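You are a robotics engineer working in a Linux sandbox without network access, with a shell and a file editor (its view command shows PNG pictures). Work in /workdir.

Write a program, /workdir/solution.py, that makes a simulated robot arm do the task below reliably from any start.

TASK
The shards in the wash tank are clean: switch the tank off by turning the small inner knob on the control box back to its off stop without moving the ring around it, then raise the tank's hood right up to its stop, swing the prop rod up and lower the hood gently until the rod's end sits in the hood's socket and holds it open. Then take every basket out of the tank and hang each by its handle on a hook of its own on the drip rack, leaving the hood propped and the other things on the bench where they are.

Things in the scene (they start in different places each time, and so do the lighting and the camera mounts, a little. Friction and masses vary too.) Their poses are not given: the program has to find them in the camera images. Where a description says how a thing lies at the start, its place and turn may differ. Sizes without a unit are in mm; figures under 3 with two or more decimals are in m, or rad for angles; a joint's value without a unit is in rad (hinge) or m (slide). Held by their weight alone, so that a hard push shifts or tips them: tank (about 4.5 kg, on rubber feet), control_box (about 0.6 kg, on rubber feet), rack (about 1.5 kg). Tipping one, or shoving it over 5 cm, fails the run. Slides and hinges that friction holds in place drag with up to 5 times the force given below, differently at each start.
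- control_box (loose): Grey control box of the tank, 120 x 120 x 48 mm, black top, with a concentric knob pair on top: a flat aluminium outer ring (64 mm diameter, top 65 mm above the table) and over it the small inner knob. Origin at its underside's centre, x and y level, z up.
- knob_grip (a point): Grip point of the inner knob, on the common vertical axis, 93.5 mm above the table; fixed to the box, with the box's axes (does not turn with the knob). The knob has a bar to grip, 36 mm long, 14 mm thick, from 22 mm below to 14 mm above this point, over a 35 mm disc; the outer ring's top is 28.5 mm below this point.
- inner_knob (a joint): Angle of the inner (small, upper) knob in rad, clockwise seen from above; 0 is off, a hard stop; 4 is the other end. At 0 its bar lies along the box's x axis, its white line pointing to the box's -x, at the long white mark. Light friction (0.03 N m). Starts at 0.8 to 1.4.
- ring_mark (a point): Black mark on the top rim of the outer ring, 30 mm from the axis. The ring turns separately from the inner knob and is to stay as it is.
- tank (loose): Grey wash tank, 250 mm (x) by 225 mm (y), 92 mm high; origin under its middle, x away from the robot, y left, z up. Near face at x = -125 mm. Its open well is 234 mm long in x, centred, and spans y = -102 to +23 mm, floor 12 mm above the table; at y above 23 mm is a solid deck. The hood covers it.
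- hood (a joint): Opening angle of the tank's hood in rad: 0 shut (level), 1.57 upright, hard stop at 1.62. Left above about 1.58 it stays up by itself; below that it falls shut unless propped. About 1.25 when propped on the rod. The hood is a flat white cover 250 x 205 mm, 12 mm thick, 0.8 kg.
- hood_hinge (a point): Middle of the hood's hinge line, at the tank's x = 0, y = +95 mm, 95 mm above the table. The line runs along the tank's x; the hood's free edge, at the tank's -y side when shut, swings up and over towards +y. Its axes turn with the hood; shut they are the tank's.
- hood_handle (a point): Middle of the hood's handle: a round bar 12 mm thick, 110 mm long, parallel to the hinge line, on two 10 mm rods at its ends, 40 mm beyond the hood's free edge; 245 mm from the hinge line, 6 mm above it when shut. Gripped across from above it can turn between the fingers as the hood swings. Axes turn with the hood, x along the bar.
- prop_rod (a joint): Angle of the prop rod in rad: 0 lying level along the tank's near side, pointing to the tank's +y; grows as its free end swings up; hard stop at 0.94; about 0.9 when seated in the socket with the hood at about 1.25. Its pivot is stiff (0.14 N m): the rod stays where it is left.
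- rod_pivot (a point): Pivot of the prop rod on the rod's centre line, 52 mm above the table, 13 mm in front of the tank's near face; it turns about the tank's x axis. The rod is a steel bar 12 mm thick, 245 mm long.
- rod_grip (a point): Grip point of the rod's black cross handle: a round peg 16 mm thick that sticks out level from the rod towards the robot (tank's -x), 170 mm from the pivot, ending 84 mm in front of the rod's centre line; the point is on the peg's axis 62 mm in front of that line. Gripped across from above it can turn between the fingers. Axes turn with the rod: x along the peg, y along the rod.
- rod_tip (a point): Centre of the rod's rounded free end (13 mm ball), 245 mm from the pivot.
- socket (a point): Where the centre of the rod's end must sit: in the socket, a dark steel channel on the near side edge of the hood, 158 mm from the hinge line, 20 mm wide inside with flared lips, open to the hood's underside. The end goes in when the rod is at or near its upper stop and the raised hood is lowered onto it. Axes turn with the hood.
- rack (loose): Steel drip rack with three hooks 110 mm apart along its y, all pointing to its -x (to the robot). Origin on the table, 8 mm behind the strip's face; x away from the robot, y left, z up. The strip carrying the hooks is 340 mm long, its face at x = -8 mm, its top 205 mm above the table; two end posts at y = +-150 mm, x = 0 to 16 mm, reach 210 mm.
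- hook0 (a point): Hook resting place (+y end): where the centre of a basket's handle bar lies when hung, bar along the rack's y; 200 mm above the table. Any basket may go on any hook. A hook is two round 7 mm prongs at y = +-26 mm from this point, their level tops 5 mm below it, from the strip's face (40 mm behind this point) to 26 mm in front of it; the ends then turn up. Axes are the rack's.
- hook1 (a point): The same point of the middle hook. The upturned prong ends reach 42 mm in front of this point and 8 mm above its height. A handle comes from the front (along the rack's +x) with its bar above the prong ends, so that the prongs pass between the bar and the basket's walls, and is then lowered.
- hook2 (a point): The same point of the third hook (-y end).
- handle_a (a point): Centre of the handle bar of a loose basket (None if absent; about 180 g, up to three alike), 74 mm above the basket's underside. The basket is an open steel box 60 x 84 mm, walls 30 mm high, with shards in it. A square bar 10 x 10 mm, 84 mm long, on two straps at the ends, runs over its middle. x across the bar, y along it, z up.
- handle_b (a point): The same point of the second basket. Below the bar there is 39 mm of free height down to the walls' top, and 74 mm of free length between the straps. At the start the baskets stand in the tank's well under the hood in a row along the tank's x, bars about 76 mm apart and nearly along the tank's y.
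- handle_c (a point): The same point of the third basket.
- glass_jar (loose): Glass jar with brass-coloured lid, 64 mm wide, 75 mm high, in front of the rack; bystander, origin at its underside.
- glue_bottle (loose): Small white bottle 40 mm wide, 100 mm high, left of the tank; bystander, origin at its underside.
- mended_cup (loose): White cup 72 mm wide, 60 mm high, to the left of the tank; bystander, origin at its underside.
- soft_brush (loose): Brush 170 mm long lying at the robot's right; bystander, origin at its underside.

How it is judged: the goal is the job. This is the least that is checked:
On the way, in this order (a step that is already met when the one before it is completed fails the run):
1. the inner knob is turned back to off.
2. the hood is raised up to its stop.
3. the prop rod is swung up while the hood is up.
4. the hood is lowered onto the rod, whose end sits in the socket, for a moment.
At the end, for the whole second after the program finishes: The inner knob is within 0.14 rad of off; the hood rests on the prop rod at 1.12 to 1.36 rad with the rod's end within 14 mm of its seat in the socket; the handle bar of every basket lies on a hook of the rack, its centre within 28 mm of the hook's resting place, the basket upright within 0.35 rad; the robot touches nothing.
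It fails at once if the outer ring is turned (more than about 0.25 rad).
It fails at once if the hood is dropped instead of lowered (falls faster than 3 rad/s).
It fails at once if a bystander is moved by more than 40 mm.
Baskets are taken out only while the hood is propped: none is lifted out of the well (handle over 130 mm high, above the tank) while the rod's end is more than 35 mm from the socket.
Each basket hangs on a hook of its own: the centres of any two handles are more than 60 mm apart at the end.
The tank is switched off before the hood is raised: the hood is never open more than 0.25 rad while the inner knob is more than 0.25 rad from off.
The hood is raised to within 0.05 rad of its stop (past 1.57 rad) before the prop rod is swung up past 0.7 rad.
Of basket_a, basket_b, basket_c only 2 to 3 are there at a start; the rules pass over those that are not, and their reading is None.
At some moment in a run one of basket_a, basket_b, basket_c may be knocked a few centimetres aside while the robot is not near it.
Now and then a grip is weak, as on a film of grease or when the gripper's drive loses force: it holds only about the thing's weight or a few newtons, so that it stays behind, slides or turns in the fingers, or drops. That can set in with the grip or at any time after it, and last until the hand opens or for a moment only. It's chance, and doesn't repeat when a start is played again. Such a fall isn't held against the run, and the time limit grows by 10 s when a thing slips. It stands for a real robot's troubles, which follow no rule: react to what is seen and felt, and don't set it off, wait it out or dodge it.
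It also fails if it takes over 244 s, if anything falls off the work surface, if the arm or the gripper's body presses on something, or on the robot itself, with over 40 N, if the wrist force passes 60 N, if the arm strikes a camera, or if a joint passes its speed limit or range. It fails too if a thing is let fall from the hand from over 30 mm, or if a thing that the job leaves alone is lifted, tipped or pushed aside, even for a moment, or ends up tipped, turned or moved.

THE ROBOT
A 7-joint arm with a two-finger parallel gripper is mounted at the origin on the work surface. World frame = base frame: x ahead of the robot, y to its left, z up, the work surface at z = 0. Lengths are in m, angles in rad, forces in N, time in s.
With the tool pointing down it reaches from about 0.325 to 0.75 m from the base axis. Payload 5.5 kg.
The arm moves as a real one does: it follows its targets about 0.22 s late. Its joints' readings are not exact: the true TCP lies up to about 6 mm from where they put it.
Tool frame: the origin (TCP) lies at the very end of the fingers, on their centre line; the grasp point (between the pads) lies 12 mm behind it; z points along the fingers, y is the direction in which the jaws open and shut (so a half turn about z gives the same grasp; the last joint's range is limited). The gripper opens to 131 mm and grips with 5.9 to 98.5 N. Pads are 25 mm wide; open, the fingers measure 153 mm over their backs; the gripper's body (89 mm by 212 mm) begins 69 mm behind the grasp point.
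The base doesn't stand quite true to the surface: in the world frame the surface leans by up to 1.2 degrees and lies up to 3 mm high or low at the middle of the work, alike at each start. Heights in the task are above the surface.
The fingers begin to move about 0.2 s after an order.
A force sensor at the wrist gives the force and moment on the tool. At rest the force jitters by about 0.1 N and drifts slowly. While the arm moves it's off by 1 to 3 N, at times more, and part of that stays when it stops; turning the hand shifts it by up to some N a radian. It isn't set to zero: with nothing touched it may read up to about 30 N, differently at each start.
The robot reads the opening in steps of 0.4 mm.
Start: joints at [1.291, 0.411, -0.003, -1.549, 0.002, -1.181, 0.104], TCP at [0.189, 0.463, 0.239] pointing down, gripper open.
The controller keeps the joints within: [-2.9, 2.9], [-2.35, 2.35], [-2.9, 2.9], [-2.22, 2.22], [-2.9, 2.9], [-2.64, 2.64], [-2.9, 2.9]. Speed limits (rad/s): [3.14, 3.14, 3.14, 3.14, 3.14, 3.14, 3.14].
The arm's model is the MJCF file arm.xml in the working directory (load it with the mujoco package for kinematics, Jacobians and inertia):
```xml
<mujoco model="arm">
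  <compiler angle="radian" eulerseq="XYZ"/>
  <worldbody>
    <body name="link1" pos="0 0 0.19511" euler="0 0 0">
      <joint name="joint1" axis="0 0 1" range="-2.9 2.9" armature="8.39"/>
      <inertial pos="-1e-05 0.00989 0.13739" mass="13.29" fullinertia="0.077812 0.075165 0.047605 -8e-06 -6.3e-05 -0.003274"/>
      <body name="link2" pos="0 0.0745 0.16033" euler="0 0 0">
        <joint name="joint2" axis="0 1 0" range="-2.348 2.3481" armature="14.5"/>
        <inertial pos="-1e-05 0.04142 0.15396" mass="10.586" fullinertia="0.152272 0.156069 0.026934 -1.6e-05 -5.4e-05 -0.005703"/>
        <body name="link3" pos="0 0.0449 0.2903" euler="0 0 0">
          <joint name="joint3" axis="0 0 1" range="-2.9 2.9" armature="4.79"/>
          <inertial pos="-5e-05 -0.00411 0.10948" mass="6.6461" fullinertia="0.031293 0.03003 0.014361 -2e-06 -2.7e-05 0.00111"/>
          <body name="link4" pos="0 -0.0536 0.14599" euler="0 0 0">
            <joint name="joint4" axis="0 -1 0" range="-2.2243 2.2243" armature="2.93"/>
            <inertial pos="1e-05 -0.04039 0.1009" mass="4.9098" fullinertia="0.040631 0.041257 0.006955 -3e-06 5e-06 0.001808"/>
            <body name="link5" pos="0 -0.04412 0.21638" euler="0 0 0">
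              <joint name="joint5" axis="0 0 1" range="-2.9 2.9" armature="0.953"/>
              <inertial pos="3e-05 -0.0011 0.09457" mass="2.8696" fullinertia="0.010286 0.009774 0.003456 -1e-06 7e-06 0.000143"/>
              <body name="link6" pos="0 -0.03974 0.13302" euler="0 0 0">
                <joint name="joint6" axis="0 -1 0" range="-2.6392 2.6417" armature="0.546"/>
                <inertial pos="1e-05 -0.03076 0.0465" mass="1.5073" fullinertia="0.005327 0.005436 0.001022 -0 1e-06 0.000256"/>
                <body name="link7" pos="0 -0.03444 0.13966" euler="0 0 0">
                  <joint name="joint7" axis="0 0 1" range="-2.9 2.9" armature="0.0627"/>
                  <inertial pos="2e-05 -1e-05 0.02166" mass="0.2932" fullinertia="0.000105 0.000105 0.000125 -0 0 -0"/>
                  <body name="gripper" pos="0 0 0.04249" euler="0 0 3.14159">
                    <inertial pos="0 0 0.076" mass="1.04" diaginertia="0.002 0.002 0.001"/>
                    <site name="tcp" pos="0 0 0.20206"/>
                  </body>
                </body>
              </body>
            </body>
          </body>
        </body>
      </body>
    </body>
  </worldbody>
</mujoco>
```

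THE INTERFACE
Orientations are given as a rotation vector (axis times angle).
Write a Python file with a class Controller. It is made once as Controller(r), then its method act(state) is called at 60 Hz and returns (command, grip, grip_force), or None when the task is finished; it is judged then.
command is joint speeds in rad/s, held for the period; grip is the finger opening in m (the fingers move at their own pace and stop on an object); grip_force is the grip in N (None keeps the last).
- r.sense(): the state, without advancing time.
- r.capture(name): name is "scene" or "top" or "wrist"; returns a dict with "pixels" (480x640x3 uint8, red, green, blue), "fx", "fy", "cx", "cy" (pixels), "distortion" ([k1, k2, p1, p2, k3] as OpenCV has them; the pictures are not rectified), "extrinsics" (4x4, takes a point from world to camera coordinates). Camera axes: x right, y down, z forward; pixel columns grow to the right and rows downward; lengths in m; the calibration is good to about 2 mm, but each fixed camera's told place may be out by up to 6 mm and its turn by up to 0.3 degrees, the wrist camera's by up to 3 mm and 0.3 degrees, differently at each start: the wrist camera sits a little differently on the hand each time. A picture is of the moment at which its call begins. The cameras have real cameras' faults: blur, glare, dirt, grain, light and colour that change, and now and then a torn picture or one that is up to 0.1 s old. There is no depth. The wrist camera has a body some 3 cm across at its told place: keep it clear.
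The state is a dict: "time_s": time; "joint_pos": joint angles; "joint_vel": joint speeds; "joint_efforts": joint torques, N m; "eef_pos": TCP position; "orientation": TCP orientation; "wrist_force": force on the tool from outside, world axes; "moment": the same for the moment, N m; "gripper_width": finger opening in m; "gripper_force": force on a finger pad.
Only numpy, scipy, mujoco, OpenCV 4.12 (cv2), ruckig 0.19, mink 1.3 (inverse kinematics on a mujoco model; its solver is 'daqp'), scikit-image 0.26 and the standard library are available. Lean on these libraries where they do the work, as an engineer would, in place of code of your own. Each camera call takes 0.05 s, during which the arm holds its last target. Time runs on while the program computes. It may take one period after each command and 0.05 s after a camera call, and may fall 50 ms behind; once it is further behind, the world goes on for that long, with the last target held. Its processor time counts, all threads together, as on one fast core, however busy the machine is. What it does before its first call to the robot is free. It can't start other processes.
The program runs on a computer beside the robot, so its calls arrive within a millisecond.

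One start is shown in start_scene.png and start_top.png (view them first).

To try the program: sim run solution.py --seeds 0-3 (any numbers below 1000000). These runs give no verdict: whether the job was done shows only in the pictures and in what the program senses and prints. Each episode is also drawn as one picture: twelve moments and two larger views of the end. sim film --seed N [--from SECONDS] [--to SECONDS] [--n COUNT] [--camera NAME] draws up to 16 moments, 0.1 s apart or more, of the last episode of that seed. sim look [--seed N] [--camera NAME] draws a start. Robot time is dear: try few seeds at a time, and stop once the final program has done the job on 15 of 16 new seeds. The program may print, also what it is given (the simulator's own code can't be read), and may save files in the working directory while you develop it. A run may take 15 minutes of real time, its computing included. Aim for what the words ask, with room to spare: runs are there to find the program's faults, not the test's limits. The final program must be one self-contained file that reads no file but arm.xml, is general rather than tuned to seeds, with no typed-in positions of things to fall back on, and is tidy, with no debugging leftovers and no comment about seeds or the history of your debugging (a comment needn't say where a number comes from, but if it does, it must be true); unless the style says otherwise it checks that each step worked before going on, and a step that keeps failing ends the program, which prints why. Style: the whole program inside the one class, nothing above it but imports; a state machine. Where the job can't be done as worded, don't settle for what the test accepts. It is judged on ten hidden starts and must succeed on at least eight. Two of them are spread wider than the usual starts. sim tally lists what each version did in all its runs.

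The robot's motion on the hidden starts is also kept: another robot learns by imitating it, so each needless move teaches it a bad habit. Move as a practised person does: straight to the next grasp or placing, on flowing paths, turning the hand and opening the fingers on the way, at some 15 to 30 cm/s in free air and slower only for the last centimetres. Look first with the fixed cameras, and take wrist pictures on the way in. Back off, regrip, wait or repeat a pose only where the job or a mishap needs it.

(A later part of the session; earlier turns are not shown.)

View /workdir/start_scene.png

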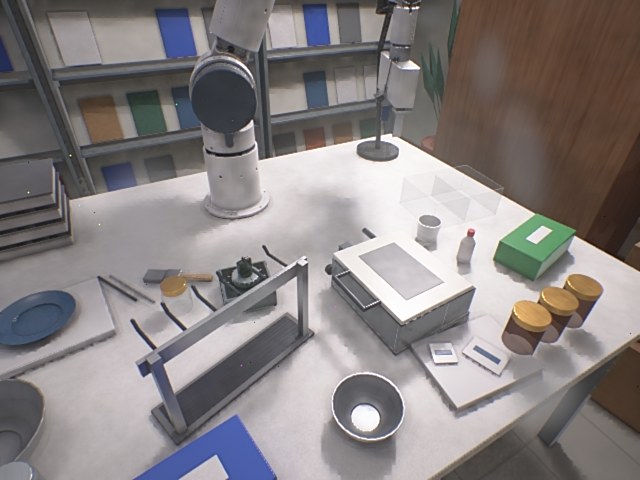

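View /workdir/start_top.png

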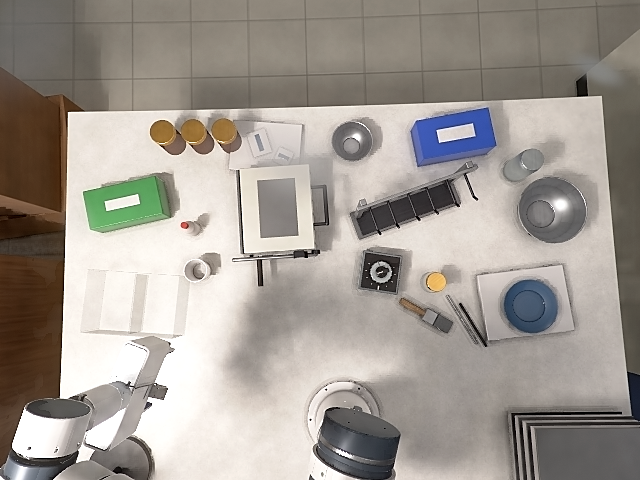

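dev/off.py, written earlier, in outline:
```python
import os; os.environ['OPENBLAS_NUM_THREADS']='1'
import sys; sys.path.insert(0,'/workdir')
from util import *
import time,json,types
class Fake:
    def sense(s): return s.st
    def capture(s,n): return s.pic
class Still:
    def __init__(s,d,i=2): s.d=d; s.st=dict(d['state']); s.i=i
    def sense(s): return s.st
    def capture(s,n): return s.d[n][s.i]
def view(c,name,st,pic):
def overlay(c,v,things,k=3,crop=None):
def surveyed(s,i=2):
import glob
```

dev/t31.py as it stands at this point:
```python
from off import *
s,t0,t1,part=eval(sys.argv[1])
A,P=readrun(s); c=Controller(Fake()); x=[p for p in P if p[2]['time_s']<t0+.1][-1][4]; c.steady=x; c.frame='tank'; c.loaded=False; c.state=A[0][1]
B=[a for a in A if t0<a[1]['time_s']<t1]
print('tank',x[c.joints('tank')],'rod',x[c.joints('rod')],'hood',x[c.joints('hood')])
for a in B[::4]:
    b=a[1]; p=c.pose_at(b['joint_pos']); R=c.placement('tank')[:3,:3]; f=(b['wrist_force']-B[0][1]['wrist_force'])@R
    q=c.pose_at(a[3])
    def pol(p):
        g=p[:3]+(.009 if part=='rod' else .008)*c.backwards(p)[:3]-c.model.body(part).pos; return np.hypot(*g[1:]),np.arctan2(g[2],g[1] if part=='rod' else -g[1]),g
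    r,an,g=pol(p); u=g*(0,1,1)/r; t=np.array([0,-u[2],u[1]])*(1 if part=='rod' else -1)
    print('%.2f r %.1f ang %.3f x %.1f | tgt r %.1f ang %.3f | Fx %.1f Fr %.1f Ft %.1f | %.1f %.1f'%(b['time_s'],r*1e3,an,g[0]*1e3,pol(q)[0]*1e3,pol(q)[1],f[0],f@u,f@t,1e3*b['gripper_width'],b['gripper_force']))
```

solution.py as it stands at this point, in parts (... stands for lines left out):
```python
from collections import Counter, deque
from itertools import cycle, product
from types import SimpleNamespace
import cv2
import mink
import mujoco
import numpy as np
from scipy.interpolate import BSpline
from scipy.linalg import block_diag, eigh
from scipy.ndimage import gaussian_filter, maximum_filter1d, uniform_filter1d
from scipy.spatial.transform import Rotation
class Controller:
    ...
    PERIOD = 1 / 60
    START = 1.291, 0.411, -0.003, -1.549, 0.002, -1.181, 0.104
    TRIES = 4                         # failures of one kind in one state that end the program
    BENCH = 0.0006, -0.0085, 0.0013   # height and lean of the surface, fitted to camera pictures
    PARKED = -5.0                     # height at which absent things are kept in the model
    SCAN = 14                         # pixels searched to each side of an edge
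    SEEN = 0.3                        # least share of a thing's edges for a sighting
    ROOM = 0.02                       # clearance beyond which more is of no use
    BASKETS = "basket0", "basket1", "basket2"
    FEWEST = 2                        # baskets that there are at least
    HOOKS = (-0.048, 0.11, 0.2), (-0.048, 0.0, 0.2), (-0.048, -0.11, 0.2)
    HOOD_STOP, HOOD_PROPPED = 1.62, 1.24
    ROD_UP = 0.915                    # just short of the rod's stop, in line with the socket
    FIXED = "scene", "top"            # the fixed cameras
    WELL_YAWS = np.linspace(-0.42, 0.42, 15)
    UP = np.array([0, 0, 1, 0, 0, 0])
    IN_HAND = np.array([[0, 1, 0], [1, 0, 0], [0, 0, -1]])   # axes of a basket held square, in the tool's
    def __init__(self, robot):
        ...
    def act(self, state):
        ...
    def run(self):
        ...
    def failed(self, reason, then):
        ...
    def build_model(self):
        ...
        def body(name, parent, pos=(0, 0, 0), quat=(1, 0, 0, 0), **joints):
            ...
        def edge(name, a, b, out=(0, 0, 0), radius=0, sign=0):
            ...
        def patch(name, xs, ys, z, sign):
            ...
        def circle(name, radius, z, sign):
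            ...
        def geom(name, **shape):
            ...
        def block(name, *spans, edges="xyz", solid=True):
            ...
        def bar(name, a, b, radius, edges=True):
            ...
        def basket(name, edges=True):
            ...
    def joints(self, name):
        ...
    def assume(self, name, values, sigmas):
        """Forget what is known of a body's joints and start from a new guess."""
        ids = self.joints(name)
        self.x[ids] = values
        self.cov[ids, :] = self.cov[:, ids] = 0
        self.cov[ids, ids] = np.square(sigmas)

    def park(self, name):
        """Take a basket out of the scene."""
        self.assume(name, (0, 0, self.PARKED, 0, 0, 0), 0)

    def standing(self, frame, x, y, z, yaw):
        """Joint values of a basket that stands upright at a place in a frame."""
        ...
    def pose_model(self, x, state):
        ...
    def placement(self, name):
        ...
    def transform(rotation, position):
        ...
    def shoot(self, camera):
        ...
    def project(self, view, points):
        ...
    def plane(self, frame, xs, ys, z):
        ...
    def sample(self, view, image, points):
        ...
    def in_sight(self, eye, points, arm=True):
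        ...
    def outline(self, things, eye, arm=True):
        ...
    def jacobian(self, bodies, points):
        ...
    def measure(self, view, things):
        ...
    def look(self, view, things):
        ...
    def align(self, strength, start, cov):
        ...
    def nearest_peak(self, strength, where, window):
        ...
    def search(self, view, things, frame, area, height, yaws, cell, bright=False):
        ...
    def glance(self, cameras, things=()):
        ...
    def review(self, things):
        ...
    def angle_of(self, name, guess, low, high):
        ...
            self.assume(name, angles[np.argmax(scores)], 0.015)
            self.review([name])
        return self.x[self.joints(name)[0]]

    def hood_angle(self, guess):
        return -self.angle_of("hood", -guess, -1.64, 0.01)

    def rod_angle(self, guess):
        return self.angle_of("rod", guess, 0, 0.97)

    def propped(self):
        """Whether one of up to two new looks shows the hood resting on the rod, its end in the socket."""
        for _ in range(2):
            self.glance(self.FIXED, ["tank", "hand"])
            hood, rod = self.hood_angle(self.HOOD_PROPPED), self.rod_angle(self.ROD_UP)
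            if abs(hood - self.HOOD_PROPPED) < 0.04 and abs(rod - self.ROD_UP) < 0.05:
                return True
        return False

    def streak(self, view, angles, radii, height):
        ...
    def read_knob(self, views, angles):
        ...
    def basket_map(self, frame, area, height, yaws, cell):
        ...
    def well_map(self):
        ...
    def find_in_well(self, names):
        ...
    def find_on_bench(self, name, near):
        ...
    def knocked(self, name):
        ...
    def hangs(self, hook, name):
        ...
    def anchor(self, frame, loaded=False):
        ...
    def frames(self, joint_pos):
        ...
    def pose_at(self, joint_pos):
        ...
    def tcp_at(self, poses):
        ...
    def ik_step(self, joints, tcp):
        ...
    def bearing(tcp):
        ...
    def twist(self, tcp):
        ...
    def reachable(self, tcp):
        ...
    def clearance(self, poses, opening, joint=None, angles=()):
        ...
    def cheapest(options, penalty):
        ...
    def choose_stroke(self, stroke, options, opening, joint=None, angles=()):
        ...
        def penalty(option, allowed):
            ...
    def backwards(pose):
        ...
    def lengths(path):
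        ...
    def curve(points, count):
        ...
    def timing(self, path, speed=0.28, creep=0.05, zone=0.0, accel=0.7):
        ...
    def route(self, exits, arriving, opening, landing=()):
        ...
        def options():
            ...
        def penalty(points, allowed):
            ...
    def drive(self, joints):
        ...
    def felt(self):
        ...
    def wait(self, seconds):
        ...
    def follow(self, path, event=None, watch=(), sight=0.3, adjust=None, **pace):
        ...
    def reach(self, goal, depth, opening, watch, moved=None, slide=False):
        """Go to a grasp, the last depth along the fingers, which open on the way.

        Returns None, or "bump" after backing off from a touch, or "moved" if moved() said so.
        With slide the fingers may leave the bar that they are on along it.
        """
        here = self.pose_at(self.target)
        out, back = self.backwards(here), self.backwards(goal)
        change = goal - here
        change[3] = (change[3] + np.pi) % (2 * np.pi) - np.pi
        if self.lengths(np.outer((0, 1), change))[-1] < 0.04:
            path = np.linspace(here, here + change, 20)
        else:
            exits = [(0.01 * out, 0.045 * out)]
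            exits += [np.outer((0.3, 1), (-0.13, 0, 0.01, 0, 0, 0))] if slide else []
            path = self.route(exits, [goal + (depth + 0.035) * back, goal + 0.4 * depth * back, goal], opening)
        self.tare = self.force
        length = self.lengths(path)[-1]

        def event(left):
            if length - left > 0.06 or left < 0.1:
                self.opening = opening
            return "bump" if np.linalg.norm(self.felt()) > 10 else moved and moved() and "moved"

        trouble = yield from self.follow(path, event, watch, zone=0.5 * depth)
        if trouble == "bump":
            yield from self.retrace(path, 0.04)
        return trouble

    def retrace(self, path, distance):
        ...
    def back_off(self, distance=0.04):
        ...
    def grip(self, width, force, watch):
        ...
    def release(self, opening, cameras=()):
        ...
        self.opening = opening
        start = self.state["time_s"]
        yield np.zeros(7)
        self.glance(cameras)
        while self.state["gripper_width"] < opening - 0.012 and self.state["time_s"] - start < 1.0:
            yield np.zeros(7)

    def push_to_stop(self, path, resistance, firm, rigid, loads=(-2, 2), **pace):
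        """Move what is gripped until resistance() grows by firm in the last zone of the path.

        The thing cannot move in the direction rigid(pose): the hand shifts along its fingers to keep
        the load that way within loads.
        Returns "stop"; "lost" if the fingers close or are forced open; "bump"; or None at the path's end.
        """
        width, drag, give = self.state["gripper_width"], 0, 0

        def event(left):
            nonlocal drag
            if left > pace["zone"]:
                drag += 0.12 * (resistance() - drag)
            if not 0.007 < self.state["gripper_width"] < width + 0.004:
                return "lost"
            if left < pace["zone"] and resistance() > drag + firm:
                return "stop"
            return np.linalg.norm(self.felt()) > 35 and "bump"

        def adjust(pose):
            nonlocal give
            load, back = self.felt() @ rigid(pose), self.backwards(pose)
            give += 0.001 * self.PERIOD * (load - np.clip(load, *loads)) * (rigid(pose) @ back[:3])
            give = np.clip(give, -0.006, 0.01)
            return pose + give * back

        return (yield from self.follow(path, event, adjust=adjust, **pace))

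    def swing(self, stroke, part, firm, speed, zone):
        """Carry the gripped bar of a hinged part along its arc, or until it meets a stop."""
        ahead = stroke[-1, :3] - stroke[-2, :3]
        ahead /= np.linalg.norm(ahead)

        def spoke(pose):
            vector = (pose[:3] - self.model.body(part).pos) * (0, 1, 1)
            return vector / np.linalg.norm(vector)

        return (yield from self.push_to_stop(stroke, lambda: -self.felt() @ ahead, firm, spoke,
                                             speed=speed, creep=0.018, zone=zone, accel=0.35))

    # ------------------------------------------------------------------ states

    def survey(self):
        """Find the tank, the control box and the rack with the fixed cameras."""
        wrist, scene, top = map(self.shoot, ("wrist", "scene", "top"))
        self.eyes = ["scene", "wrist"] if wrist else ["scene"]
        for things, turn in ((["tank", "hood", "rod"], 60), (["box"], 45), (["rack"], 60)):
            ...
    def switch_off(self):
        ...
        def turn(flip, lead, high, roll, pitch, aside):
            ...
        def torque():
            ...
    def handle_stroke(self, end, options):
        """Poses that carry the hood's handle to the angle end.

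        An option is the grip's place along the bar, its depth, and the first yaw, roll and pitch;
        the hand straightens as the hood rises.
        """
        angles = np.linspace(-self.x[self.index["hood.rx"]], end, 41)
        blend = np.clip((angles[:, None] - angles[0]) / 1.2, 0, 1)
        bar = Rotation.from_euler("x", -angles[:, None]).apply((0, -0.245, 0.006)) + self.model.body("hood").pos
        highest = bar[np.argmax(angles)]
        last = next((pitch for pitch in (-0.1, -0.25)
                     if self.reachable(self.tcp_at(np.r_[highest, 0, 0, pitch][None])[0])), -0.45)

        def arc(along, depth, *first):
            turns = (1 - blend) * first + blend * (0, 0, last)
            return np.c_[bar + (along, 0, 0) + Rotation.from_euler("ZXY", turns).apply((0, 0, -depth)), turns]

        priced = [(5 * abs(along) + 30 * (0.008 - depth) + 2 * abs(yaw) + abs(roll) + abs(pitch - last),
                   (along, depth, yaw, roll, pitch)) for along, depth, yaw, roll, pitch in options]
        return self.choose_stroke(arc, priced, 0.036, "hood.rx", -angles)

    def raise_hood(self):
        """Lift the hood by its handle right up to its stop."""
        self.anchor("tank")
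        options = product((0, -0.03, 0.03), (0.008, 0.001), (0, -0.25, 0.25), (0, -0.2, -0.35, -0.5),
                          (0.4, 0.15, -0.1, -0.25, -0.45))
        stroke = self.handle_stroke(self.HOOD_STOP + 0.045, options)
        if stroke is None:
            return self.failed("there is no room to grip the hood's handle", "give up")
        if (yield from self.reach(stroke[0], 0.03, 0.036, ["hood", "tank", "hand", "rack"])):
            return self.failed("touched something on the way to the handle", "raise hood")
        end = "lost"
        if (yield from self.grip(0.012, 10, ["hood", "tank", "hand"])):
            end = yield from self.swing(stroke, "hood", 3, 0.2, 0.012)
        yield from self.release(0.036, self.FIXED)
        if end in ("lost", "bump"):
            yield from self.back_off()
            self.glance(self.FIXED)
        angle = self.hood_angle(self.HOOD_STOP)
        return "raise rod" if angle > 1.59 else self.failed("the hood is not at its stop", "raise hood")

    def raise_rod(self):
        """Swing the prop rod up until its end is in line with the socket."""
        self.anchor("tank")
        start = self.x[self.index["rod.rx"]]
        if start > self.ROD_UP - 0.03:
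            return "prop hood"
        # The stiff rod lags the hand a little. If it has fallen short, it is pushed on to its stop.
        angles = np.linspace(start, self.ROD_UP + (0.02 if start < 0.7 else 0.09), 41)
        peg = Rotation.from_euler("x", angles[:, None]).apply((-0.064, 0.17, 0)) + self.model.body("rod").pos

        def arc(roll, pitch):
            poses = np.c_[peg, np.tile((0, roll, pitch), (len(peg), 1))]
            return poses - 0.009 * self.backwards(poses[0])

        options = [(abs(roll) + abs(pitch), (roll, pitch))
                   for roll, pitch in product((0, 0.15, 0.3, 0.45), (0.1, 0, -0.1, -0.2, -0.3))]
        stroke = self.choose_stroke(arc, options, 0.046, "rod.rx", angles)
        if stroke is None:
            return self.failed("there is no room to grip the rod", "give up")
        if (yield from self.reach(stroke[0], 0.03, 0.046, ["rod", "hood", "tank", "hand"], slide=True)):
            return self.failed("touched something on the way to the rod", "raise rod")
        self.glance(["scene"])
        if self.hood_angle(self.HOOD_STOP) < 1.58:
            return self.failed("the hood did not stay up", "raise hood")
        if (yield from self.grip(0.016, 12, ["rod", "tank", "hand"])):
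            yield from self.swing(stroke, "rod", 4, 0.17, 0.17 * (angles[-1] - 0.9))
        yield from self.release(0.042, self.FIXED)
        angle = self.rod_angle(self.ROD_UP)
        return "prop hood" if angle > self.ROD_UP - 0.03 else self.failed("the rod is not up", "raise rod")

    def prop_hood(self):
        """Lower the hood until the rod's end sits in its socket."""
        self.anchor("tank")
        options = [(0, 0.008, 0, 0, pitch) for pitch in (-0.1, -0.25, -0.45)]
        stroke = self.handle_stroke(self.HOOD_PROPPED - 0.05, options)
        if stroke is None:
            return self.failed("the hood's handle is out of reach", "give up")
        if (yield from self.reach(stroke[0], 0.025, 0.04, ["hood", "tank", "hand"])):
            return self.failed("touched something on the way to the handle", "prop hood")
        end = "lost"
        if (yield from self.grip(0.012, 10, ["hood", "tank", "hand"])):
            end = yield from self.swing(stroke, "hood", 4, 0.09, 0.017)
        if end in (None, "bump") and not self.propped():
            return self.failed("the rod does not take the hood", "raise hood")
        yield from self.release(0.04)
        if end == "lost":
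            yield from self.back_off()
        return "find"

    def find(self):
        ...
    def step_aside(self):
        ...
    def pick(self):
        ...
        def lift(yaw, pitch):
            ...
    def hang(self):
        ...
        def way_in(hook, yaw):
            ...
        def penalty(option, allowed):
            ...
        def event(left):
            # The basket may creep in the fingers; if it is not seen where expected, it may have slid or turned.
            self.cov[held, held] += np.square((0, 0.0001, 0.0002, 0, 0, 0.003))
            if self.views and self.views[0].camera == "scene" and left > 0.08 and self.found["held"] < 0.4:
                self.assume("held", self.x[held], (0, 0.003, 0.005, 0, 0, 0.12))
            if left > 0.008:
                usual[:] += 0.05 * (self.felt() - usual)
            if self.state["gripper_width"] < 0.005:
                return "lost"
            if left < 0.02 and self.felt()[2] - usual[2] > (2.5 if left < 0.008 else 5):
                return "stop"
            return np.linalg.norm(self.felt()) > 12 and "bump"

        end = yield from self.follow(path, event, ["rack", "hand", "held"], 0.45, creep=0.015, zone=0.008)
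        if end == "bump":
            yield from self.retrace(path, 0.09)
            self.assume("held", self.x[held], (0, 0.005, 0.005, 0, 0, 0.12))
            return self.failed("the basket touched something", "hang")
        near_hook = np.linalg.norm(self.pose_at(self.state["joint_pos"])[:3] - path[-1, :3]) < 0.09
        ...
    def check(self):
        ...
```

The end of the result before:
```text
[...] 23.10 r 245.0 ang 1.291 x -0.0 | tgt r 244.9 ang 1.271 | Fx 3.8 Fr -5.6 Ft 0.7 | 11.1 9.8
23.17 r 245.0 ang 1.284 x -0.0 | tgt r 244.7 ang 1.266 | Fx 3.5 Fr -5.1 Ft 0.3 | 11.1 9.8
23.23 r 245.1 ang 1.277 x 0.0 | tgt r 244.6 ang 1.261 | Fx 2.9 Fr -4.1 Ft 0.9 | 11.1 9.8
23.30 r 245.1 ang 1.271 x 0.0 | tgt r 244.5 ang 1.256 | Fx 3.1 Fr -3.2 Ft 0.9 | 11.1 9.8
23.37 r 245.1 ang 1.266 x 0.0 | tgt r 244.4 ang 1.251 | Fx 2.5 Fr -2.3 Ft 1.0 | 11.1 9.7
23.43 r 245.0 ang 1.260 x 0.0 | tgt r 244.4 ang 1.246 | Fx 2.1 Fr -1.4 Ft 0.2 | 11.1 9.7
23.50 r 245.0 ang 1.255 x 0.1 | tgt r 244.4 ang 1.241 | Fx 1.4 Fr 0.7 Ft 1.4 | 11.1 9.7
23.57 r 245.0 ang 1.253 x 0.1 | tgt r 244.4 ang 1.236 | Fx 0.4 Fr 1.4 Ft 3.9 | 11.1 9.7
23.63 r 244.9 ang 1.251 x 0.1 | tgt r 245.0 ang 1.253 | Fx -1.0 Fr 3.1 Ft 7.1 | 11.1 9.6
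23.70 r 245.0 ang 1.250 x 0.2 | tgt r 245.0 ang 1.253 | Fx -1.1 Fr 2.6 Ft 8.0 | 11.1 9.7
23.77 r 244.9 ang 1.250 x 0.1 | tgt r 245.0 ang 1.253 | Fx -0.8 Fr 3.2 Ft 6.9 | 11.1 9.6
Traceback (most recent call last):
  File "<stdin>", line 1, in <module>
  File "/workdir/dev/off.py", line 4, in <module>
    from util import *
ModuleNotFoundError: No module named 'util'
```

```bash
cd /workdir/dev && cat > t34.py <<'E'
from off import *
import subprocess
for s in eval(sys.argv[1]):
  A,P=readrun(s,False)
  B=[a[1]['time_s'] for a in A if a[4]=='prop hood' and a[2] and a[2][1]==0]; os.system('cd dev; python t31.py "%d,%f,%f,\'hood\'"'%(s,B[0]+.1,B[-1]+.2))
E
python t34.py "[209,246]"
```

```text
tank [0.5279 0.2818 0.2299] rod [0.9227] hood [-1.6235]
22.63 r 248.5 ang 1.647 x -0.5 | tgt r 245.1 ang 1.648 | Fx 0.0 Fr 0.0 Ft 0.0 | 39.8 0.0
22.75 r 246.1 ang 1.648 x -0.2 | tgt r 245.1 ang 1.648 | Fx -0.6 Fr -0.1 Ft 0.3 | 37.2 0.0
22.82 r 245.6 ang 1.649 x -0.1 | tgt r 245.1 ang 1.648 | Fx -0.2 Fr 0.3 Ft 0.2 | 25.7 0.0
22.88 r 245.3 ang 1.645 x -0.1 | tgt r 245.1 ang 1.648 | Fx -1.4 Fr 4.3 Ft -8.5 | 11.5 13.2
22.95 r 245.3 ang 1.645 x -0.0 | tgt r 245.1 ang 1.645 | Fx -1.5 Fr 1.6 Ft -2.2 | 11.5 9.9
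23.02 r 245.3 ang 1.645 x 0.0 | tgt r 245.1 ang 1.639 | Fx -1.5 Fr 2.6 Ft -3.0 | 11.5 9.9
23.08 r 245.3 ang 1.645 x 0.0 | tgt r 245.2 ang 1.628 | Fx -2.0 Fr 4.9 Ft -2.9 | 11.5 9.9
23.15 r 245.2 ang 1.645 x 0.1 | tgt r 245.5 ang 1.609 | Fx -3.2 Fr 9.1 Ft -1.3 | 11.5 9.9
23.22 r 245.0 ang 1.645 x 0.1 | tgt r 246.1 ang 1.585 | Fx -4.1 Fr 16.3 Ft -0.9 | 11.5 9.8
23.28 r 244.1 ang 1.642 x 0.3 | tgt r 247.1 ang 1.561 | Fx -2.3 Fr 14.5 Ft 2.0 | 11.5 9.7
23.35 r 242.8 ang 1.625 x 0.3 | tgt r 247.9 ang 1.537 | Fx -1.0 Fr 15.0 Ft 1.7 | 11.1 9.7
23.42 r 242.8 ang 1.602 x 0.2 | tgt r 248.5 ang 1.513 | Fx 0.3 Fr 8.1 Ft 1.4 | 11.1 9.8
23.48 r 242.8 ang 1.579 x 0.2 | tgt r 248.7 ang 1.489 | Fx 1.1 Fr 1.1 Ft 1.2 | 11.1 9.9
23.55 r 242.9 ang 1.553 x 0.1 | tgt r 248.7 ang 1.465 | Fx 2.7 Fr -1.9 Ft 1.4 | 11.1 10.2
23.62 r 243.2 ang 1.526 x -0.1 | tgt r 248.5 ang 1.440 | Fx 5.8 Fr -10.2 Ft -0.4 | 11.1 10.3
23.68 r 243.5 ang 1.499 x -0.2 | tgt r 247.8 ang 1.416 | Fx 6.8 Fr -17.1 Ft 0.7 | 11.1 10.4
23.75 r 243.7 ang 1.474 x -0.3 | tgt r 246.9 ang 1.391 | Fx 6.2 Fr -16.4 Ft 0.5 | 11.1 10.3
23.82 r 243.8 ang 1.449 x -0.3 | tgt r 246.0 ang 1.367 | Fx 4.5 Fr -13.2 Ft -0.2 | 11.1 10.2
23.88 r 243.9 ang 1.424 x -0.3 | tgt r 245.4 ang 1.347 | Fx 4.6 Fr -10.2 Ft -0.4 | 11.1 10.1
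23.95 r 243.9 ang 1.400 x -0.2 | tgt r 245.0 ang 1.331 | Fx 3.8 Fr -7.8 Ft 0.5 | 11.1 10.0
24.02 r 244.0 ang 1.377 x -0.2 | tgt r 244.7 ang 1.318 | Fx 1.2 Fr -4.3 Ft 2.1 | 11.1 9.9
24.08 r 244.1 ang 1.371 x -0.1 | tgt r 244.6 ang 1.307 | Fx -1.1 Fr -2.8 Ft 12.5 | 11.1 9.9
24.15 r 244.2 ang 1.359 x -0.1 | tgt r 244.5 ang 1.298 | Fx 0.7 Fr -10.7 Ft 9.5 | 11.1 10.1
24.22 r 244.2 ang 1.327 x -0.2 | tgt r 244.2 ang 1.291 | Fx 1.4 Fr -4.5 Ft -0.6 | 11.1 9.9
24.28 r 244.2 ang 1.313 x -0.2 | tgt r 244.2 ang 1.285 | Fx 0.3 Fr -2.3 Ft 0.6 | 11.1 9.9
24.35 r 244.3 ang 1.303 x -0.2 | tgt r 244.2 ang 1.279 | Fx -0.2 Fr -2.3 Ft 1.2 | 11.1 9.9
24.42 r 244.3 ang 1.293 x -0.2 | tgt r 244.1 ang 1.274 | Fx -0.6 Fr -2.3 Ft -0.2 | 11.1 9.9
24.48 r 244.2 ang 1.286 x -0.2 | tgt r 244.1 ang 1.269 | Fx -0.8 Fr -1.7 Ft 0.3 | 11.1 9.8
24.55 r 244.2 ang 1.279 x -0.2 | tgt r 244.1 ang 1.264 | Fx -1.8 Fr -1.9 Ft 0.6 | 11.1 9.8
24.62 r 244.1 ang 1.274 x -0.2 | tgt r 244.1 ang 1.259 | Fx -1.1 Fr -2.6 Ft 0.1 | 11.1 9.8
24.68 r 244.1 ang 1.268 x -0.2 | tgt r 244.1 ang 1.254 | Fx -2.0 Fr -3.2 Ft -0.0 | 11.1 9.8
24.75 r 244.1 ang 1.263 x -0.1 | tgt r 244.1 ang 1.249 | Fx -2.0 Fr -2.6 Ft 0.3 | 11.1 9.8
24.82 r 244.1 ang 1.258 x -0.2 | tgt r 244.1 ang 1.244 | Fx -2.0 Fr -2.7 Ft 1.2 | 11.1 9.8
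24.88 r 244.1 ang 1.255 x -0.1 | tgt r 244.1 ang 1.240 | Fx -3.8 Fr -1.2 Ft 4.2 | 11.1 9.8
24.95 r 244.1 ang 1.253 x -0.0 | tgt r 244.1 ang 1.253 | Fx -5.1 Fr 0.4 Ft 7.1 | 11.1 9.7
25.02 r 244.2 ang 1.252 x 0.0 | tgt r 244.1 ang 1.253 | Fx -5.8 Fr 0.6 Ft 9.6 | 11.1 9.7
25.08 r 244.2 ang 1.251 x 0.0 | tgt r 244.1 ang 1.253 | Fx -5.8 Fr -0.4 Ft 9.7 | 11.1 9.7
tank [0.5837 0.2775 0.0393] rod [0.935] hood [-1.6113]
22.16 r 246.3 ang 1.632 x -0.5 | tgt r 245.1 ang 1.633 | Fx 0.0 Fr 0.0 Ft 0.0 | 39.8 0.0
22.27 r 244.1 ang 1.634 x -0.3 | tgt r 245.1 ang 1.633 | Fx 0.8 Fr 0.3 Ft -0.1 | 37.2 0.0
22.34 r 243.6 ang 1.634 x -0.2 | tgt r 245.1 ang 1.633 | Fx 0.7 Fr 0.5 Ft 0.2 | 25.7 0.0
22.41 r 243.3 ang 1.636 x -0.1 | tgt r 245.1 ang 1.633 | Fx 1.1 Fr 0.5 Ft 3.3 | 11.1 11.0
22.48 r 243.3 ang 1.635 x -0.1 | tgt r 245.1 ang 1.631 | Fx -0.2 Fr 1.5 Ft 1.9 | 11.1 10.0
22.54 r 243.3 ang 1.634 x -0.1 | tgt r 245.1 ang 1.625 | Fx -0.2 Fr 0.7 Ft 1.7 | 11.1 10.0
22.61 r 243.4 ang 1.633 x -0.1 | tgt r 245.1 ang 1.613 | Fx 0.6 Fr -1.2 Ft 2.0 | 11.1 10.0
22.68 r 243.4 ang 1.632 x -0.2 | tgt r 245.0 ang 1.594 | Fx 2.2 Fr -3.1 Ft 1.5 | 11.1 10.0
22.74 r 243.5 ang 1.629 x -0.3 | tgt r 244.9 ang 1.571 | Fx 5.8 Fr -5.2 Ft 1.5 | 11.1 10.1
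22.81 r 243.5 ang 1.621 x -0.4 | tgt r 244.6 ang 1.546 | Fx 7.0 Fr -6.6 Ft 3.3 | 11.1 10.2
22.88 r 243.6 ang 1.603 x -0.4 | tgt r 244.3 ang 1.522 | Fx 4.9 Fr -5.0 Ft 2.4 | 11.1 10.2
22.94 r 243.7 ang 1.582 x -0.4 | tgt r 244.1 ang 1.497 | Fx 5.1 Fr -4.4 Ft 2.6 | 11.1 10.0
23.01 r 243.8 ang 1.560 x -0.4 | tgt r 243.9 ang 1.472 | Fx 4.5 Fr -3.6 Ft 2.2 | 11.1 9.9
23.07 r 243.9 ang 1.534 x -0.4 | tgt r 243.8 ang 1.448 | Fx 2.8 Fr -3.2 Ft 2.2 | 11.1 9.8
23.14 r 244.0 ang 1.510 x -0.3 | tgt r 243.7 ang 1.423 | Fx 0.9 Fr -2.7 Ft 2.2 | 11.1 9.7
23.21 r 244.1 ang 1.485 x -0.3 | tgt r 243.7 ang 1.398 | Fx 0.6 Fr -2.2 Ft 2.2 | 11.1 9.7
23.27 r 244.0 ang 1.460 x -0.4 | tgt r 243.6 ang 1.374 | Fx 0.3 Fr -3.2 Ft 1.5 | 11.1 9.7
23.34 r 244.0 ang 1.434 x -0.4 | tgt r 243.5 ang 1.353 | Fx 0.3 Fr -4.1 Ft 2.2 | 11.1 9.7
23.41 r 244.0 ang 1.409 x -0.4 | tgt r 243.5 ang 1.335 | Fx 0.1 Fr -1.9 Ft 0.8 | 11.1 9.7
23.48 r 243.9 ang 1.386 x -0.4 | tgt r 243.5 ang 1.321 | Fx -1.0 Fr -2.5 Ft 0.9 | 11.1 9.7
23.54 r 243.9 ang 1.372 x -0.2 | tgt r 243.4 ang 1.310 | Fx -4.1 Fr 1.5 Ft 11.9 | 11.1 9.8
23.61 r 243.9 ang 1.367 x -0.2 | tgt r 243.4 ang 1.300 | Fx -2.4 Fr -3.2 Ft 15.7 | 11.1 9.8
23.68 r 244.0 ang 1.339 x -0.4 | tgt r 243.4 ang 1.292 | Fx -0.4 Fr -3.3 Ft -1.7 | 11.1 9.7
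23.74 r 243.8 ang 1.314 x -0.4 | tgt r 243.3 ang 1.286 | Fx -0.9 Fr -2.0 Ft -1.4 | 11.1 9.9
23.81 r 243.8 ang 1.305 x -0.3 | tgt r 243.3 ang 1.280 | Fx -3.3 Fr -0.4 Ft 2.0 | 11.1 10.0
23.88 r 243.7 ang 1.295 x -0.3 | tgt r 243.3 ang 1.275 | Fx -3.9 Fr -0.3 Ft 1.1 | 11.1 10.1
23.94 r 243.7 ang 1.286 x -0.2 | tgt r 243.3 ang 1.270 | Fx -4.4 Fr 0.2 Ft 0.4 | 11.1 10.1
24.01 r 243.7 ang 1.280 x -0.2 | tgt r 243.3 ang 1.265 | Fx -5.5 Fr 0.1 Ft 1.5 | 11.1 10.1
24.07 r 243.6 ang 1.273 x -0.2 | tgt r 243.3 ang 1.260 | Fx -5.5 Fr 0.2 Ft 1.2 | 11.1 10.1
24.14 r 243.6 ang 1.268 x -0.2 | tgt r 243.3 ang 1.255 | Fx -5.4 Fr 0.2 Ft 1.4 | 11.1 10.1
24.21 r 243.6 ang 1.262 x -0.2 | tgt r 243.3 ang 1.250 | Fx -5.4 Fr -0.1 Ft 0.9 | 11.1 10.2
24.27 r 243.6 ang 1.257 x -0.2 | tgt r 243.4 ang 1.245 | Fx -5.4 Fr -0.3 Ft 1.5 | 11.1 10.2
24.34 r 243.5 ang 1.253 x -0.2 | tgt r 243.4 ang 1.240 | Fx -6.2 Fr 0.5 Ft 3.5 | 11.1 10.2
24.41 r 243.5 ang 1.252 x -0.2 | tgt r 243.4 ang 1.236 | Fx -6.6 Fr 1.0 Ft 5.6 | 11.1 10.1
24.48 r 243.6 ang 1.251 x -0.2 | tgt r 243.4 ang 1.231 | Fx -6.8 Fr 2.1 Ft 7.5 | 11.1 10.1
24.54 r 243.6 ang 1.250 x -0.1 | tgt r 243.5 ang 1.251 | Fx -7.4 Fr 2.8 Ft 10.0 | 11.1 10.1
24.61 r 243.6 ang 1.249 x -0.1 | tgt r 243.5 ang 1.251 | Fx -6.4 Fr 0.5 Ft 10.1 | 11.1 10.1
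24.68 r 243.6 ang 1.249 x -0.2 | tgt r 243.5 ang 1.251 | Fx -6.0 Fr 1.3 Ft 9.4 | 11.1 10.1
```

```bash
cd /workdir/dev && cat > t35.py <<'E'
from off import *
for s in eval(sys.argv[1]):
  A,P=readrun(s); c=Controller(Fake()); c.state=A[0][1]; o=[]
  for p,q in zip(P[6:],P[7:]):
    if (p[1],q[1])!=('scene','top') or p[4].shape!=c.x.shape or p[6] not in('raise rod','find'): continue
    c.x=p[4].copy(); c.cov=p[5].astype(float); c.views=[view(c,k[1],k[2],k[3]) for k in (p,q)]
    j=c.joints('tank'); c.cov[j,j]+=np.square((.004,.004,.02)); c.review(['tank','hand'])
    o.append('%s h %.3f r %.3f'%(p[6],c.hood_angle(1.24 if p[6]=='find' else 1.62),c.rod_angle(.915)))
  print(s,' | '.join(o))
E
python t35.py "[104,100,101,102,103,209,246,3,12,15,20,18,234]"
```

```text
104 raise rod h 1.623 r 0.447 | raise rod h 1.625 r 0.937 | find h 1.233 r 0.916 | find h 1.233 r 0.916 | raise rod h 1.623 r 0.917 | find h 1.234 r 0.916 | find h 1.233 r 0.916 | raise rod h 1.621 r 0.917 | find h 1.234 r 0.915 | find h 1.234 r 0.916 | raise rod h 1.621 r 0.916 | find h 1.234 r 0.915 | find h 1.234 r 0.916
100 raise rod h 1.621 r 0.925 | find h 1.237 r 0.917 | find h 1.236 r 0.918 | find h 1.235 r 0.918
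101 raise rod h 1.616 r 0.911 | find h 1.235 r 0.916 | find h 1.233 r 0.915 | find h 1.233 r 0.916 | find h 1.233 r 0.915
102 raise rod h 1.623 r 0.910 | find h 1.231 r 0.916 | find h 1.230 r 0.916 | find h 1.229 r 0.918
103 raise rod h 1.621 r 0.918 | find h 1.236 r 0.922 | find h 1.236 r 0.917 | find h 1.237 r 0.916 | find h 1.237 r 0.917
209 raise rod h 1.624 r 0.922 | find h 1.235 r 0.908 | find h 1.232 r 0.917 | find h 1.234 r 0.912 | find h 1.232 r 0.914
246 raise rod h 1.621 r 0.939 | find h 1.237 r 0.919 | find h 1.237 r 0.921 | find h 1.237 r 0.921
3 raise rod h 1.622 r 0.905 | find h 1.235 r 0.918 | find h 1.235 r 0.916 | find h 1.235 r 0.917 | find h 1.235 r 0.917 | find h 1.235 r 0.922 | find h 1.235 r 0.918
12 raise rod h 1.623 r 0.888 | find h 1.241 r 0.903 | find h 1.239 r 0.905 | find h 1.242 r 0.903 | find h 1.242 r 0.903 | find h 1.242 r 0.903 | find h 1.242 r 0.901
15 raise rod h 1.622 r 0.899 | find h 1.231 r 0.915 | find h 1.231 r 0.916 | find h 1.231 r 0.917
20 raise rod h 1.624 r 0.894 | find h 1.236 r 0.921 | find h 1.235 r 0.920 | find h 1.237 r 0.919
18 raise rod h 1.622 r 0.905 | find h 1.230 r 0.922 | find h 1.230 r 0.922 | find h 1.230 r 0.922 | find h 1.230 r 0.922
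234 raise rod h 1.621 r 0.907 | find h 1.235 r 0.918 | find h 1.235 r 0.918 | find h 1.234 r 0.918 | find h 1.234 r 0.918
```

```bash
cd /workdir/dev && cp src.py src_c3.py && python - <<'E'
from ed import F
f=F('src.py')
f('''    def park(self, name):''','''    def loosen(self, name):
        """Allow for a loose thing having given way under the hand."""
        ids = self.joints(name)
        self.cov[ids, ids] += np.square((0.004, 0.004, 0.02))

    def park(self, name):''')
f('''    def rod_angle(self, guess):
        return self.angle_of("rod", guess, 0, 0.97)
''','''    def read_tank(self, hood, rod):
        """Angles of the hood and the rod in the latest pictures, from guesses; an open tank is fitted anew."""
        hood = self.hood_angle(hood)
        if hood > 1:
            self.loosen("tank")
            self.review(["tank"])
            hood = self.hood_angle(hood)
        return hood, self.angle_of("rod", rod, 0, 0.97)
''')
f('''            self.glance(self.FIXED, ["tank", "hand"])
            hood, rod = self.hood_angle(self.HOOD_PROPPED), self.rod_angle(self.ROD_UP)
''','''            self.glance(self.FIXED, ["hand"])
            hood, rod = self.read_tank(self.HOOD_PROPPED, self.ROD_UP)
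''')
f('''        if trouble == "bump":
            yield from self.retrace(path, 0.04)
''','''        if trouble == "bump":
            yield from self.retrace(path, 0.04)
            for name in {"box", "rack"}.intersection(watch):
                self.loosen(name)
''')
f('''    def push_to_stop(self, path, resistance, firm, rigid, loads=(-2, 2), **pace):
        """Move what is gripped until resistance() grows by firm in the last zone of the path.
''','''    def let_go(self, end, opening):
        """Release a hinged part and take pictures of it; after a mishap, only when the hand is clear."""
        yield from self.release(opening, self.FIXED)
        if end in ("lost", "bump"):
            yield from self.back_off()
            self.glance(self.FIXED)

    def push_to_stop(self, path, resistance, firm, rigid, loads=(-2, 2), most=np.inf, **pace):
        """Move what is gripped until resistance() grows by firm in the last zone of the path, or passes most.
''')
f('''            if left > pace["zone"]:
                drag += 0.12 * (resistance() - drag)
''','''            resisting, near = resistance(), left < pace["zone"]
            if not near:
                drag += 0.12 * (resisting - drag)
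''')
f('''            if left < pace["zone"] and resistance() > drag + firm:
                return "stop"
            return np.linalg.norm(self.felt()) > 35 and "bump"
''','''            if resisting > most or (near and resisting > drag + firm):
                return "stop"
            return np.linalg.norm(self.felt()) > 40 and "bump"
''')
f("give = np.clip(give, -0.006, 0.01)","give = np.clip(give, -0.006, 0.005)")
f.between('    def swing(self','    # ------------------------------------------------------------------ states','''    def swing(self, stroke, part, firm, **limits):
        """Carry the gripped bar of a hinged part along its arc, or until it meets a stop."""
        def spoke(pose):
            vector = (pose[:3] - self.model.body(part).pos) * (0, 1, 1)
            return vector / np.linalg.norm(vector)

        def resistance():
            return sense * np.cross(self.felt(), spoke(self.pose_at(self.state["joint_pos"])))[0]

        sense = np.sign(np.cross(spoke(stroke[0]), spoke(stroke[-1]))[0])
        return (yield from self.push_to_stop(stroke, resistance, firm, spoke, creep=0.018, accel=0.35, **limits))

''')
f('''        the hand straightens as the hood rises.
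''','''        as the hood rises the hand straightens, and the bar rolls towards the fingers' ends.
''')
f('''            return np.c_[bar + (along, 0, 0) + Rotation.from_euler("ZXY", turns).apply((0, 0, -depth)), turns]
''','''            beyond = ((1 - blend) * depth + blend * 0.003) * (0, 0, -1)
            return np.c_[bar + (along, 0, 0) + Rotation.from_euler("ZXY", turns).apply(beyond), turns]
''')
f('''            end = yield from self.swing(stroke, "hood", 3, 0.2, 0.012)
        yield from self.release(0.036, self.FIXED)
        if end in ("lost", "bump"):
            yield from self.back_off()
            self.glance(self.FIXED)
        angle = self.hood_angle(self.HOOD_STOP)
''','''            end = yield from self.swing(stroke, "hood", 3, speed=0.2, zone=0.012)
        yield from self.let_go(end, 0.036)
        angle, _ = self.read_tank(self.HOOD_STOP, self.x[self.index["rod.rx"]])
''')
f("self.ROD_UP + (0.02 if start < 0.7 else 0.09)","self.ROD_UP + (0.012 if start < 0.7 else 0.09)")
f('''        if (yield from self.grip(0.016, 12, ["rod", "tank", "hand"])):
            yield from self.swing(stroke, "rod", 4, 0.17, 0.17 * (angles[-1] - 0.9))
        yield from self.release(0.042, self.FIXED)
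        angle = self.rod_angle(self.ROD_UP)
        print("rod", round(angle, 3))  # DEBUG
''','''        end = "lost"
        if (yield from self.grip(0.016, 12, ["rod", "tank", "hand"])):
            end = yield from self.swing(stroke, "rod", 4, most=12, speed=0.17, zone=0.17 * (angles[-1] - 0.9))
        yield from self.let_go(end, 0.042)
        _, angle = self.read_tank(self.HOOD_STOP, self.ROD_UP)
        print("rod", end, round(angle, 3))  # DEBUG
''')
f('self.swing(stroke, "hood", 4, 0.09, 0.017)','self.swing(stroke, "hood", 4, speed=0.09, zone=0.013)')
f('''            self.assume("held", self.x[held], (0, 0.005, 0.005, 0, 0, 0.12))
''','''            self.assume("held", self.x[held], (0, 0.005, 0.005, 0, 0, 0.12))
            self.loosen("rack")
''')
E
cat ed.py; diff src_c3.py src.py | head -150
```

```text
class F:
    def __init__(s,n): s.n=n; s.s=open(n).read()
    def __call__(s,a,b):
        assert s.s.count(a)==1,(s.s.count(a),a)
        s.s=s.s.replace(a,b); open(s.n,'w').write(s.s)
    def between(s,a,b,new):
        i=s.s.index(a); j=s.s.index(b,i); s.s=s.s[:i]+new+s.s[j:]; open(s.n,'w').write(s.s)
302a303,307
>     def loosen(self, name):
>         """Allow for a loose thing having given way under the hand."""
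>         ids = self.joints(name)
>         self.cov[ids, ids] += np.square((0.004, 0.004, 0.02))
> 
571,572c576,583
<     def rod_angle(self, guess):
<         return self.angle_of("rod", guess, 0, 0.97)
---
>     def read_tank(self, hood, rod):
>         """Angles of the hood and the rod in the latest pictures, from guesses; an open tank is fitted anew."""
>         hood = self.hood_angle(hood)
>         if hood > 1:
>             self.loosen("tank")
>             self.review(["tank"])
>             hood = self.hood_angle(hood)
>         return hood, self.angle_of("rod", rod, 0, 0.97)
577,578c588,589
<             self.glance(self.FIXED, ["tank", "hand"])
<             hood, rod = self.hood_angle(self.HOOD_PROPPED), self.rod_angle(self.ROD_UP)
---
>             self.glance(self.FIXED, ["hand"])
>             hood, rod = self.read_tank(self.HOOD_PROPPED, self.ROD_UP)
938a950,951
>             for name in {"box", "rack"}.intersection(watch):
>                 self.loosen(name)
976,977c989,997
<     def push_to_stop(self, path, resistance, firm, rigid, loads=(-2, 2), **pace):
<         """Move what is gripped until resistance() grows by firm in the last zone of the path.
---
>     def let_go(self, end, opening):
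>         """Release a hinged part and take pictures of it; after a mishap, only when the hand is clear."""
>         yield from self.release(opening, self.FIXED)
>         if end in ("lost", "bump"):
>             yield from self.back_off()
>             self.glance(self.FIXED)
> 
>     def push_to_stop(self, path, resistance, firm, rigid, loads=(-2, 2), most=np.inf, **pace):
>         """Move what is gripped until resistance() grows by firm in the last zone of the path, or passes most.
987,988c1007,1009
<             if left > pace["zone"]:
<                 drag += 0.12 * (resistance() - drag)
---
>             resisting, near = resistance(), left < pace["zone"]
>             if not near:
>                 drag += 0.12 * (resisting - drag)
991c1012
<             if left < pace["zone"] and resistance() > drag + firm:
---
>             if resisting > most or (near and resisting > drag + firm):
993c1014
<             return np.linalg.norm(self.felt()) > 35 and "bump"
---
>             return np.linalg.norm(self.felt()) > 40 and "bump"
999c1020
<             give = np.clip(give, -0.006, 0.01)
---
>             give = np.clip(give, -0.006, 0.005)
1004c1025
<     def swing(self, stroke, part, firm, speed, zone):
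---
>     def swing(self, stroke, part, firm, **limits):
1006,1008d1026
<         ahead = stroke[-1, :3] - stroke[-2, :3]
<         ahead /= np.linalg.norm(ahead)
< 
1013,1014c1031,1035
<         return (yield from self.push_to_stop(stroke, lambda: -self.felt() @ ahead, firm, spoke,
<                                              speed=speed, creep=0.018, zone=zone, accel=0.35))
---
>         def resistance():
>             return sense * np.cross(self.felt(), spoke(self.pose_at(self.state["joint_pos"])))[0]
> 
>         sense = np.sign(np.cross(spoke(stroke[0]), spoke(stroke[-1]))[0])
>         return (yield from self.push_to_stop(stroke, resistance, firm, spoke, creep=0.018, accel=0.35, **limits))
1108c1129
<         the hand straightens as the hood rises.
---
>         as the hood rises the hand straightens, and the bar rolls towards the fingers' ends.
1119c1140,1141
<             return np.c_[bar + (along, 0, 0) + Rotation.from_euler("ZXY", turns).apply((0, 0, -depth)), turns]
---
>             beyond = ((1 - blend) * depth + blend * 0.003) * (0, 0, -1)
>             return np.c_[bar + (along, 0, 0) + Rotation.from_euler("ZXY", turns).apply(beyond), turns]
1138,1143c1160,1162
<             end = yield from self.swing(stroke, "hood", 3, 0.2, 0.012)
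<         yield from self.release(0.036, self.FIXED)
<         if end in ("lost", "bump"):
<             yield from self.back_off()
<             self.glance(self.FIXED)
<         angle = self.hood_angle(self.HOOD_STOP)
---
>             end = yield from self.swing(stroke, "hood", 3, speed=0.2, zone=0.012)
>         yield from self.let_go(end, 0.036)
>         angle, _ = self.read_tank(self.HOOD_STOP, self.x[self.index["rod.rx"]])
1154c1173
<         angles = np.linspace(start, self.ROD_UP + (0.02 if start < 0.7 else 0.09), 41)
---
>         angles = np.linspace(start, self.ROD_UP + (0.012 if start < 0.7 else 0.09), 41)
1170a1190
>         end = "lost"
1172,1175c1192,1195
<             yield from self.swing(stroke, "rod", 4, 0.17, 0.17 * (angles[-1] - 0.9))
<         yield from self.release(0.042, self.FIXED)
<         angle = self.rod_angle(self.ROD_UP)
<         print("rod", round(angle, 3))  # DEBUG
---
>             end = yield from self.swing(stroke, "rod", 4, most=12, speed=0.17, zone=0.17 * (angles[-1] - 0.9))
>         yield from self.let_go(end, 0.042)
>         _, angle = self.read_tank(self.HOOD_STOP, self.ROD_UP)
>         print("rod", end, round(angle, 3))  # DEBUG
1189c1209
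<             end = yield from self.swing(stroke, "hood", 4, 0.09, 0.017)
---
>             end = yield from self.swing(stroke, "hood", 4, speed=0.09, zone=0.013)
1311a1332
>             self.loosen("rack")
```

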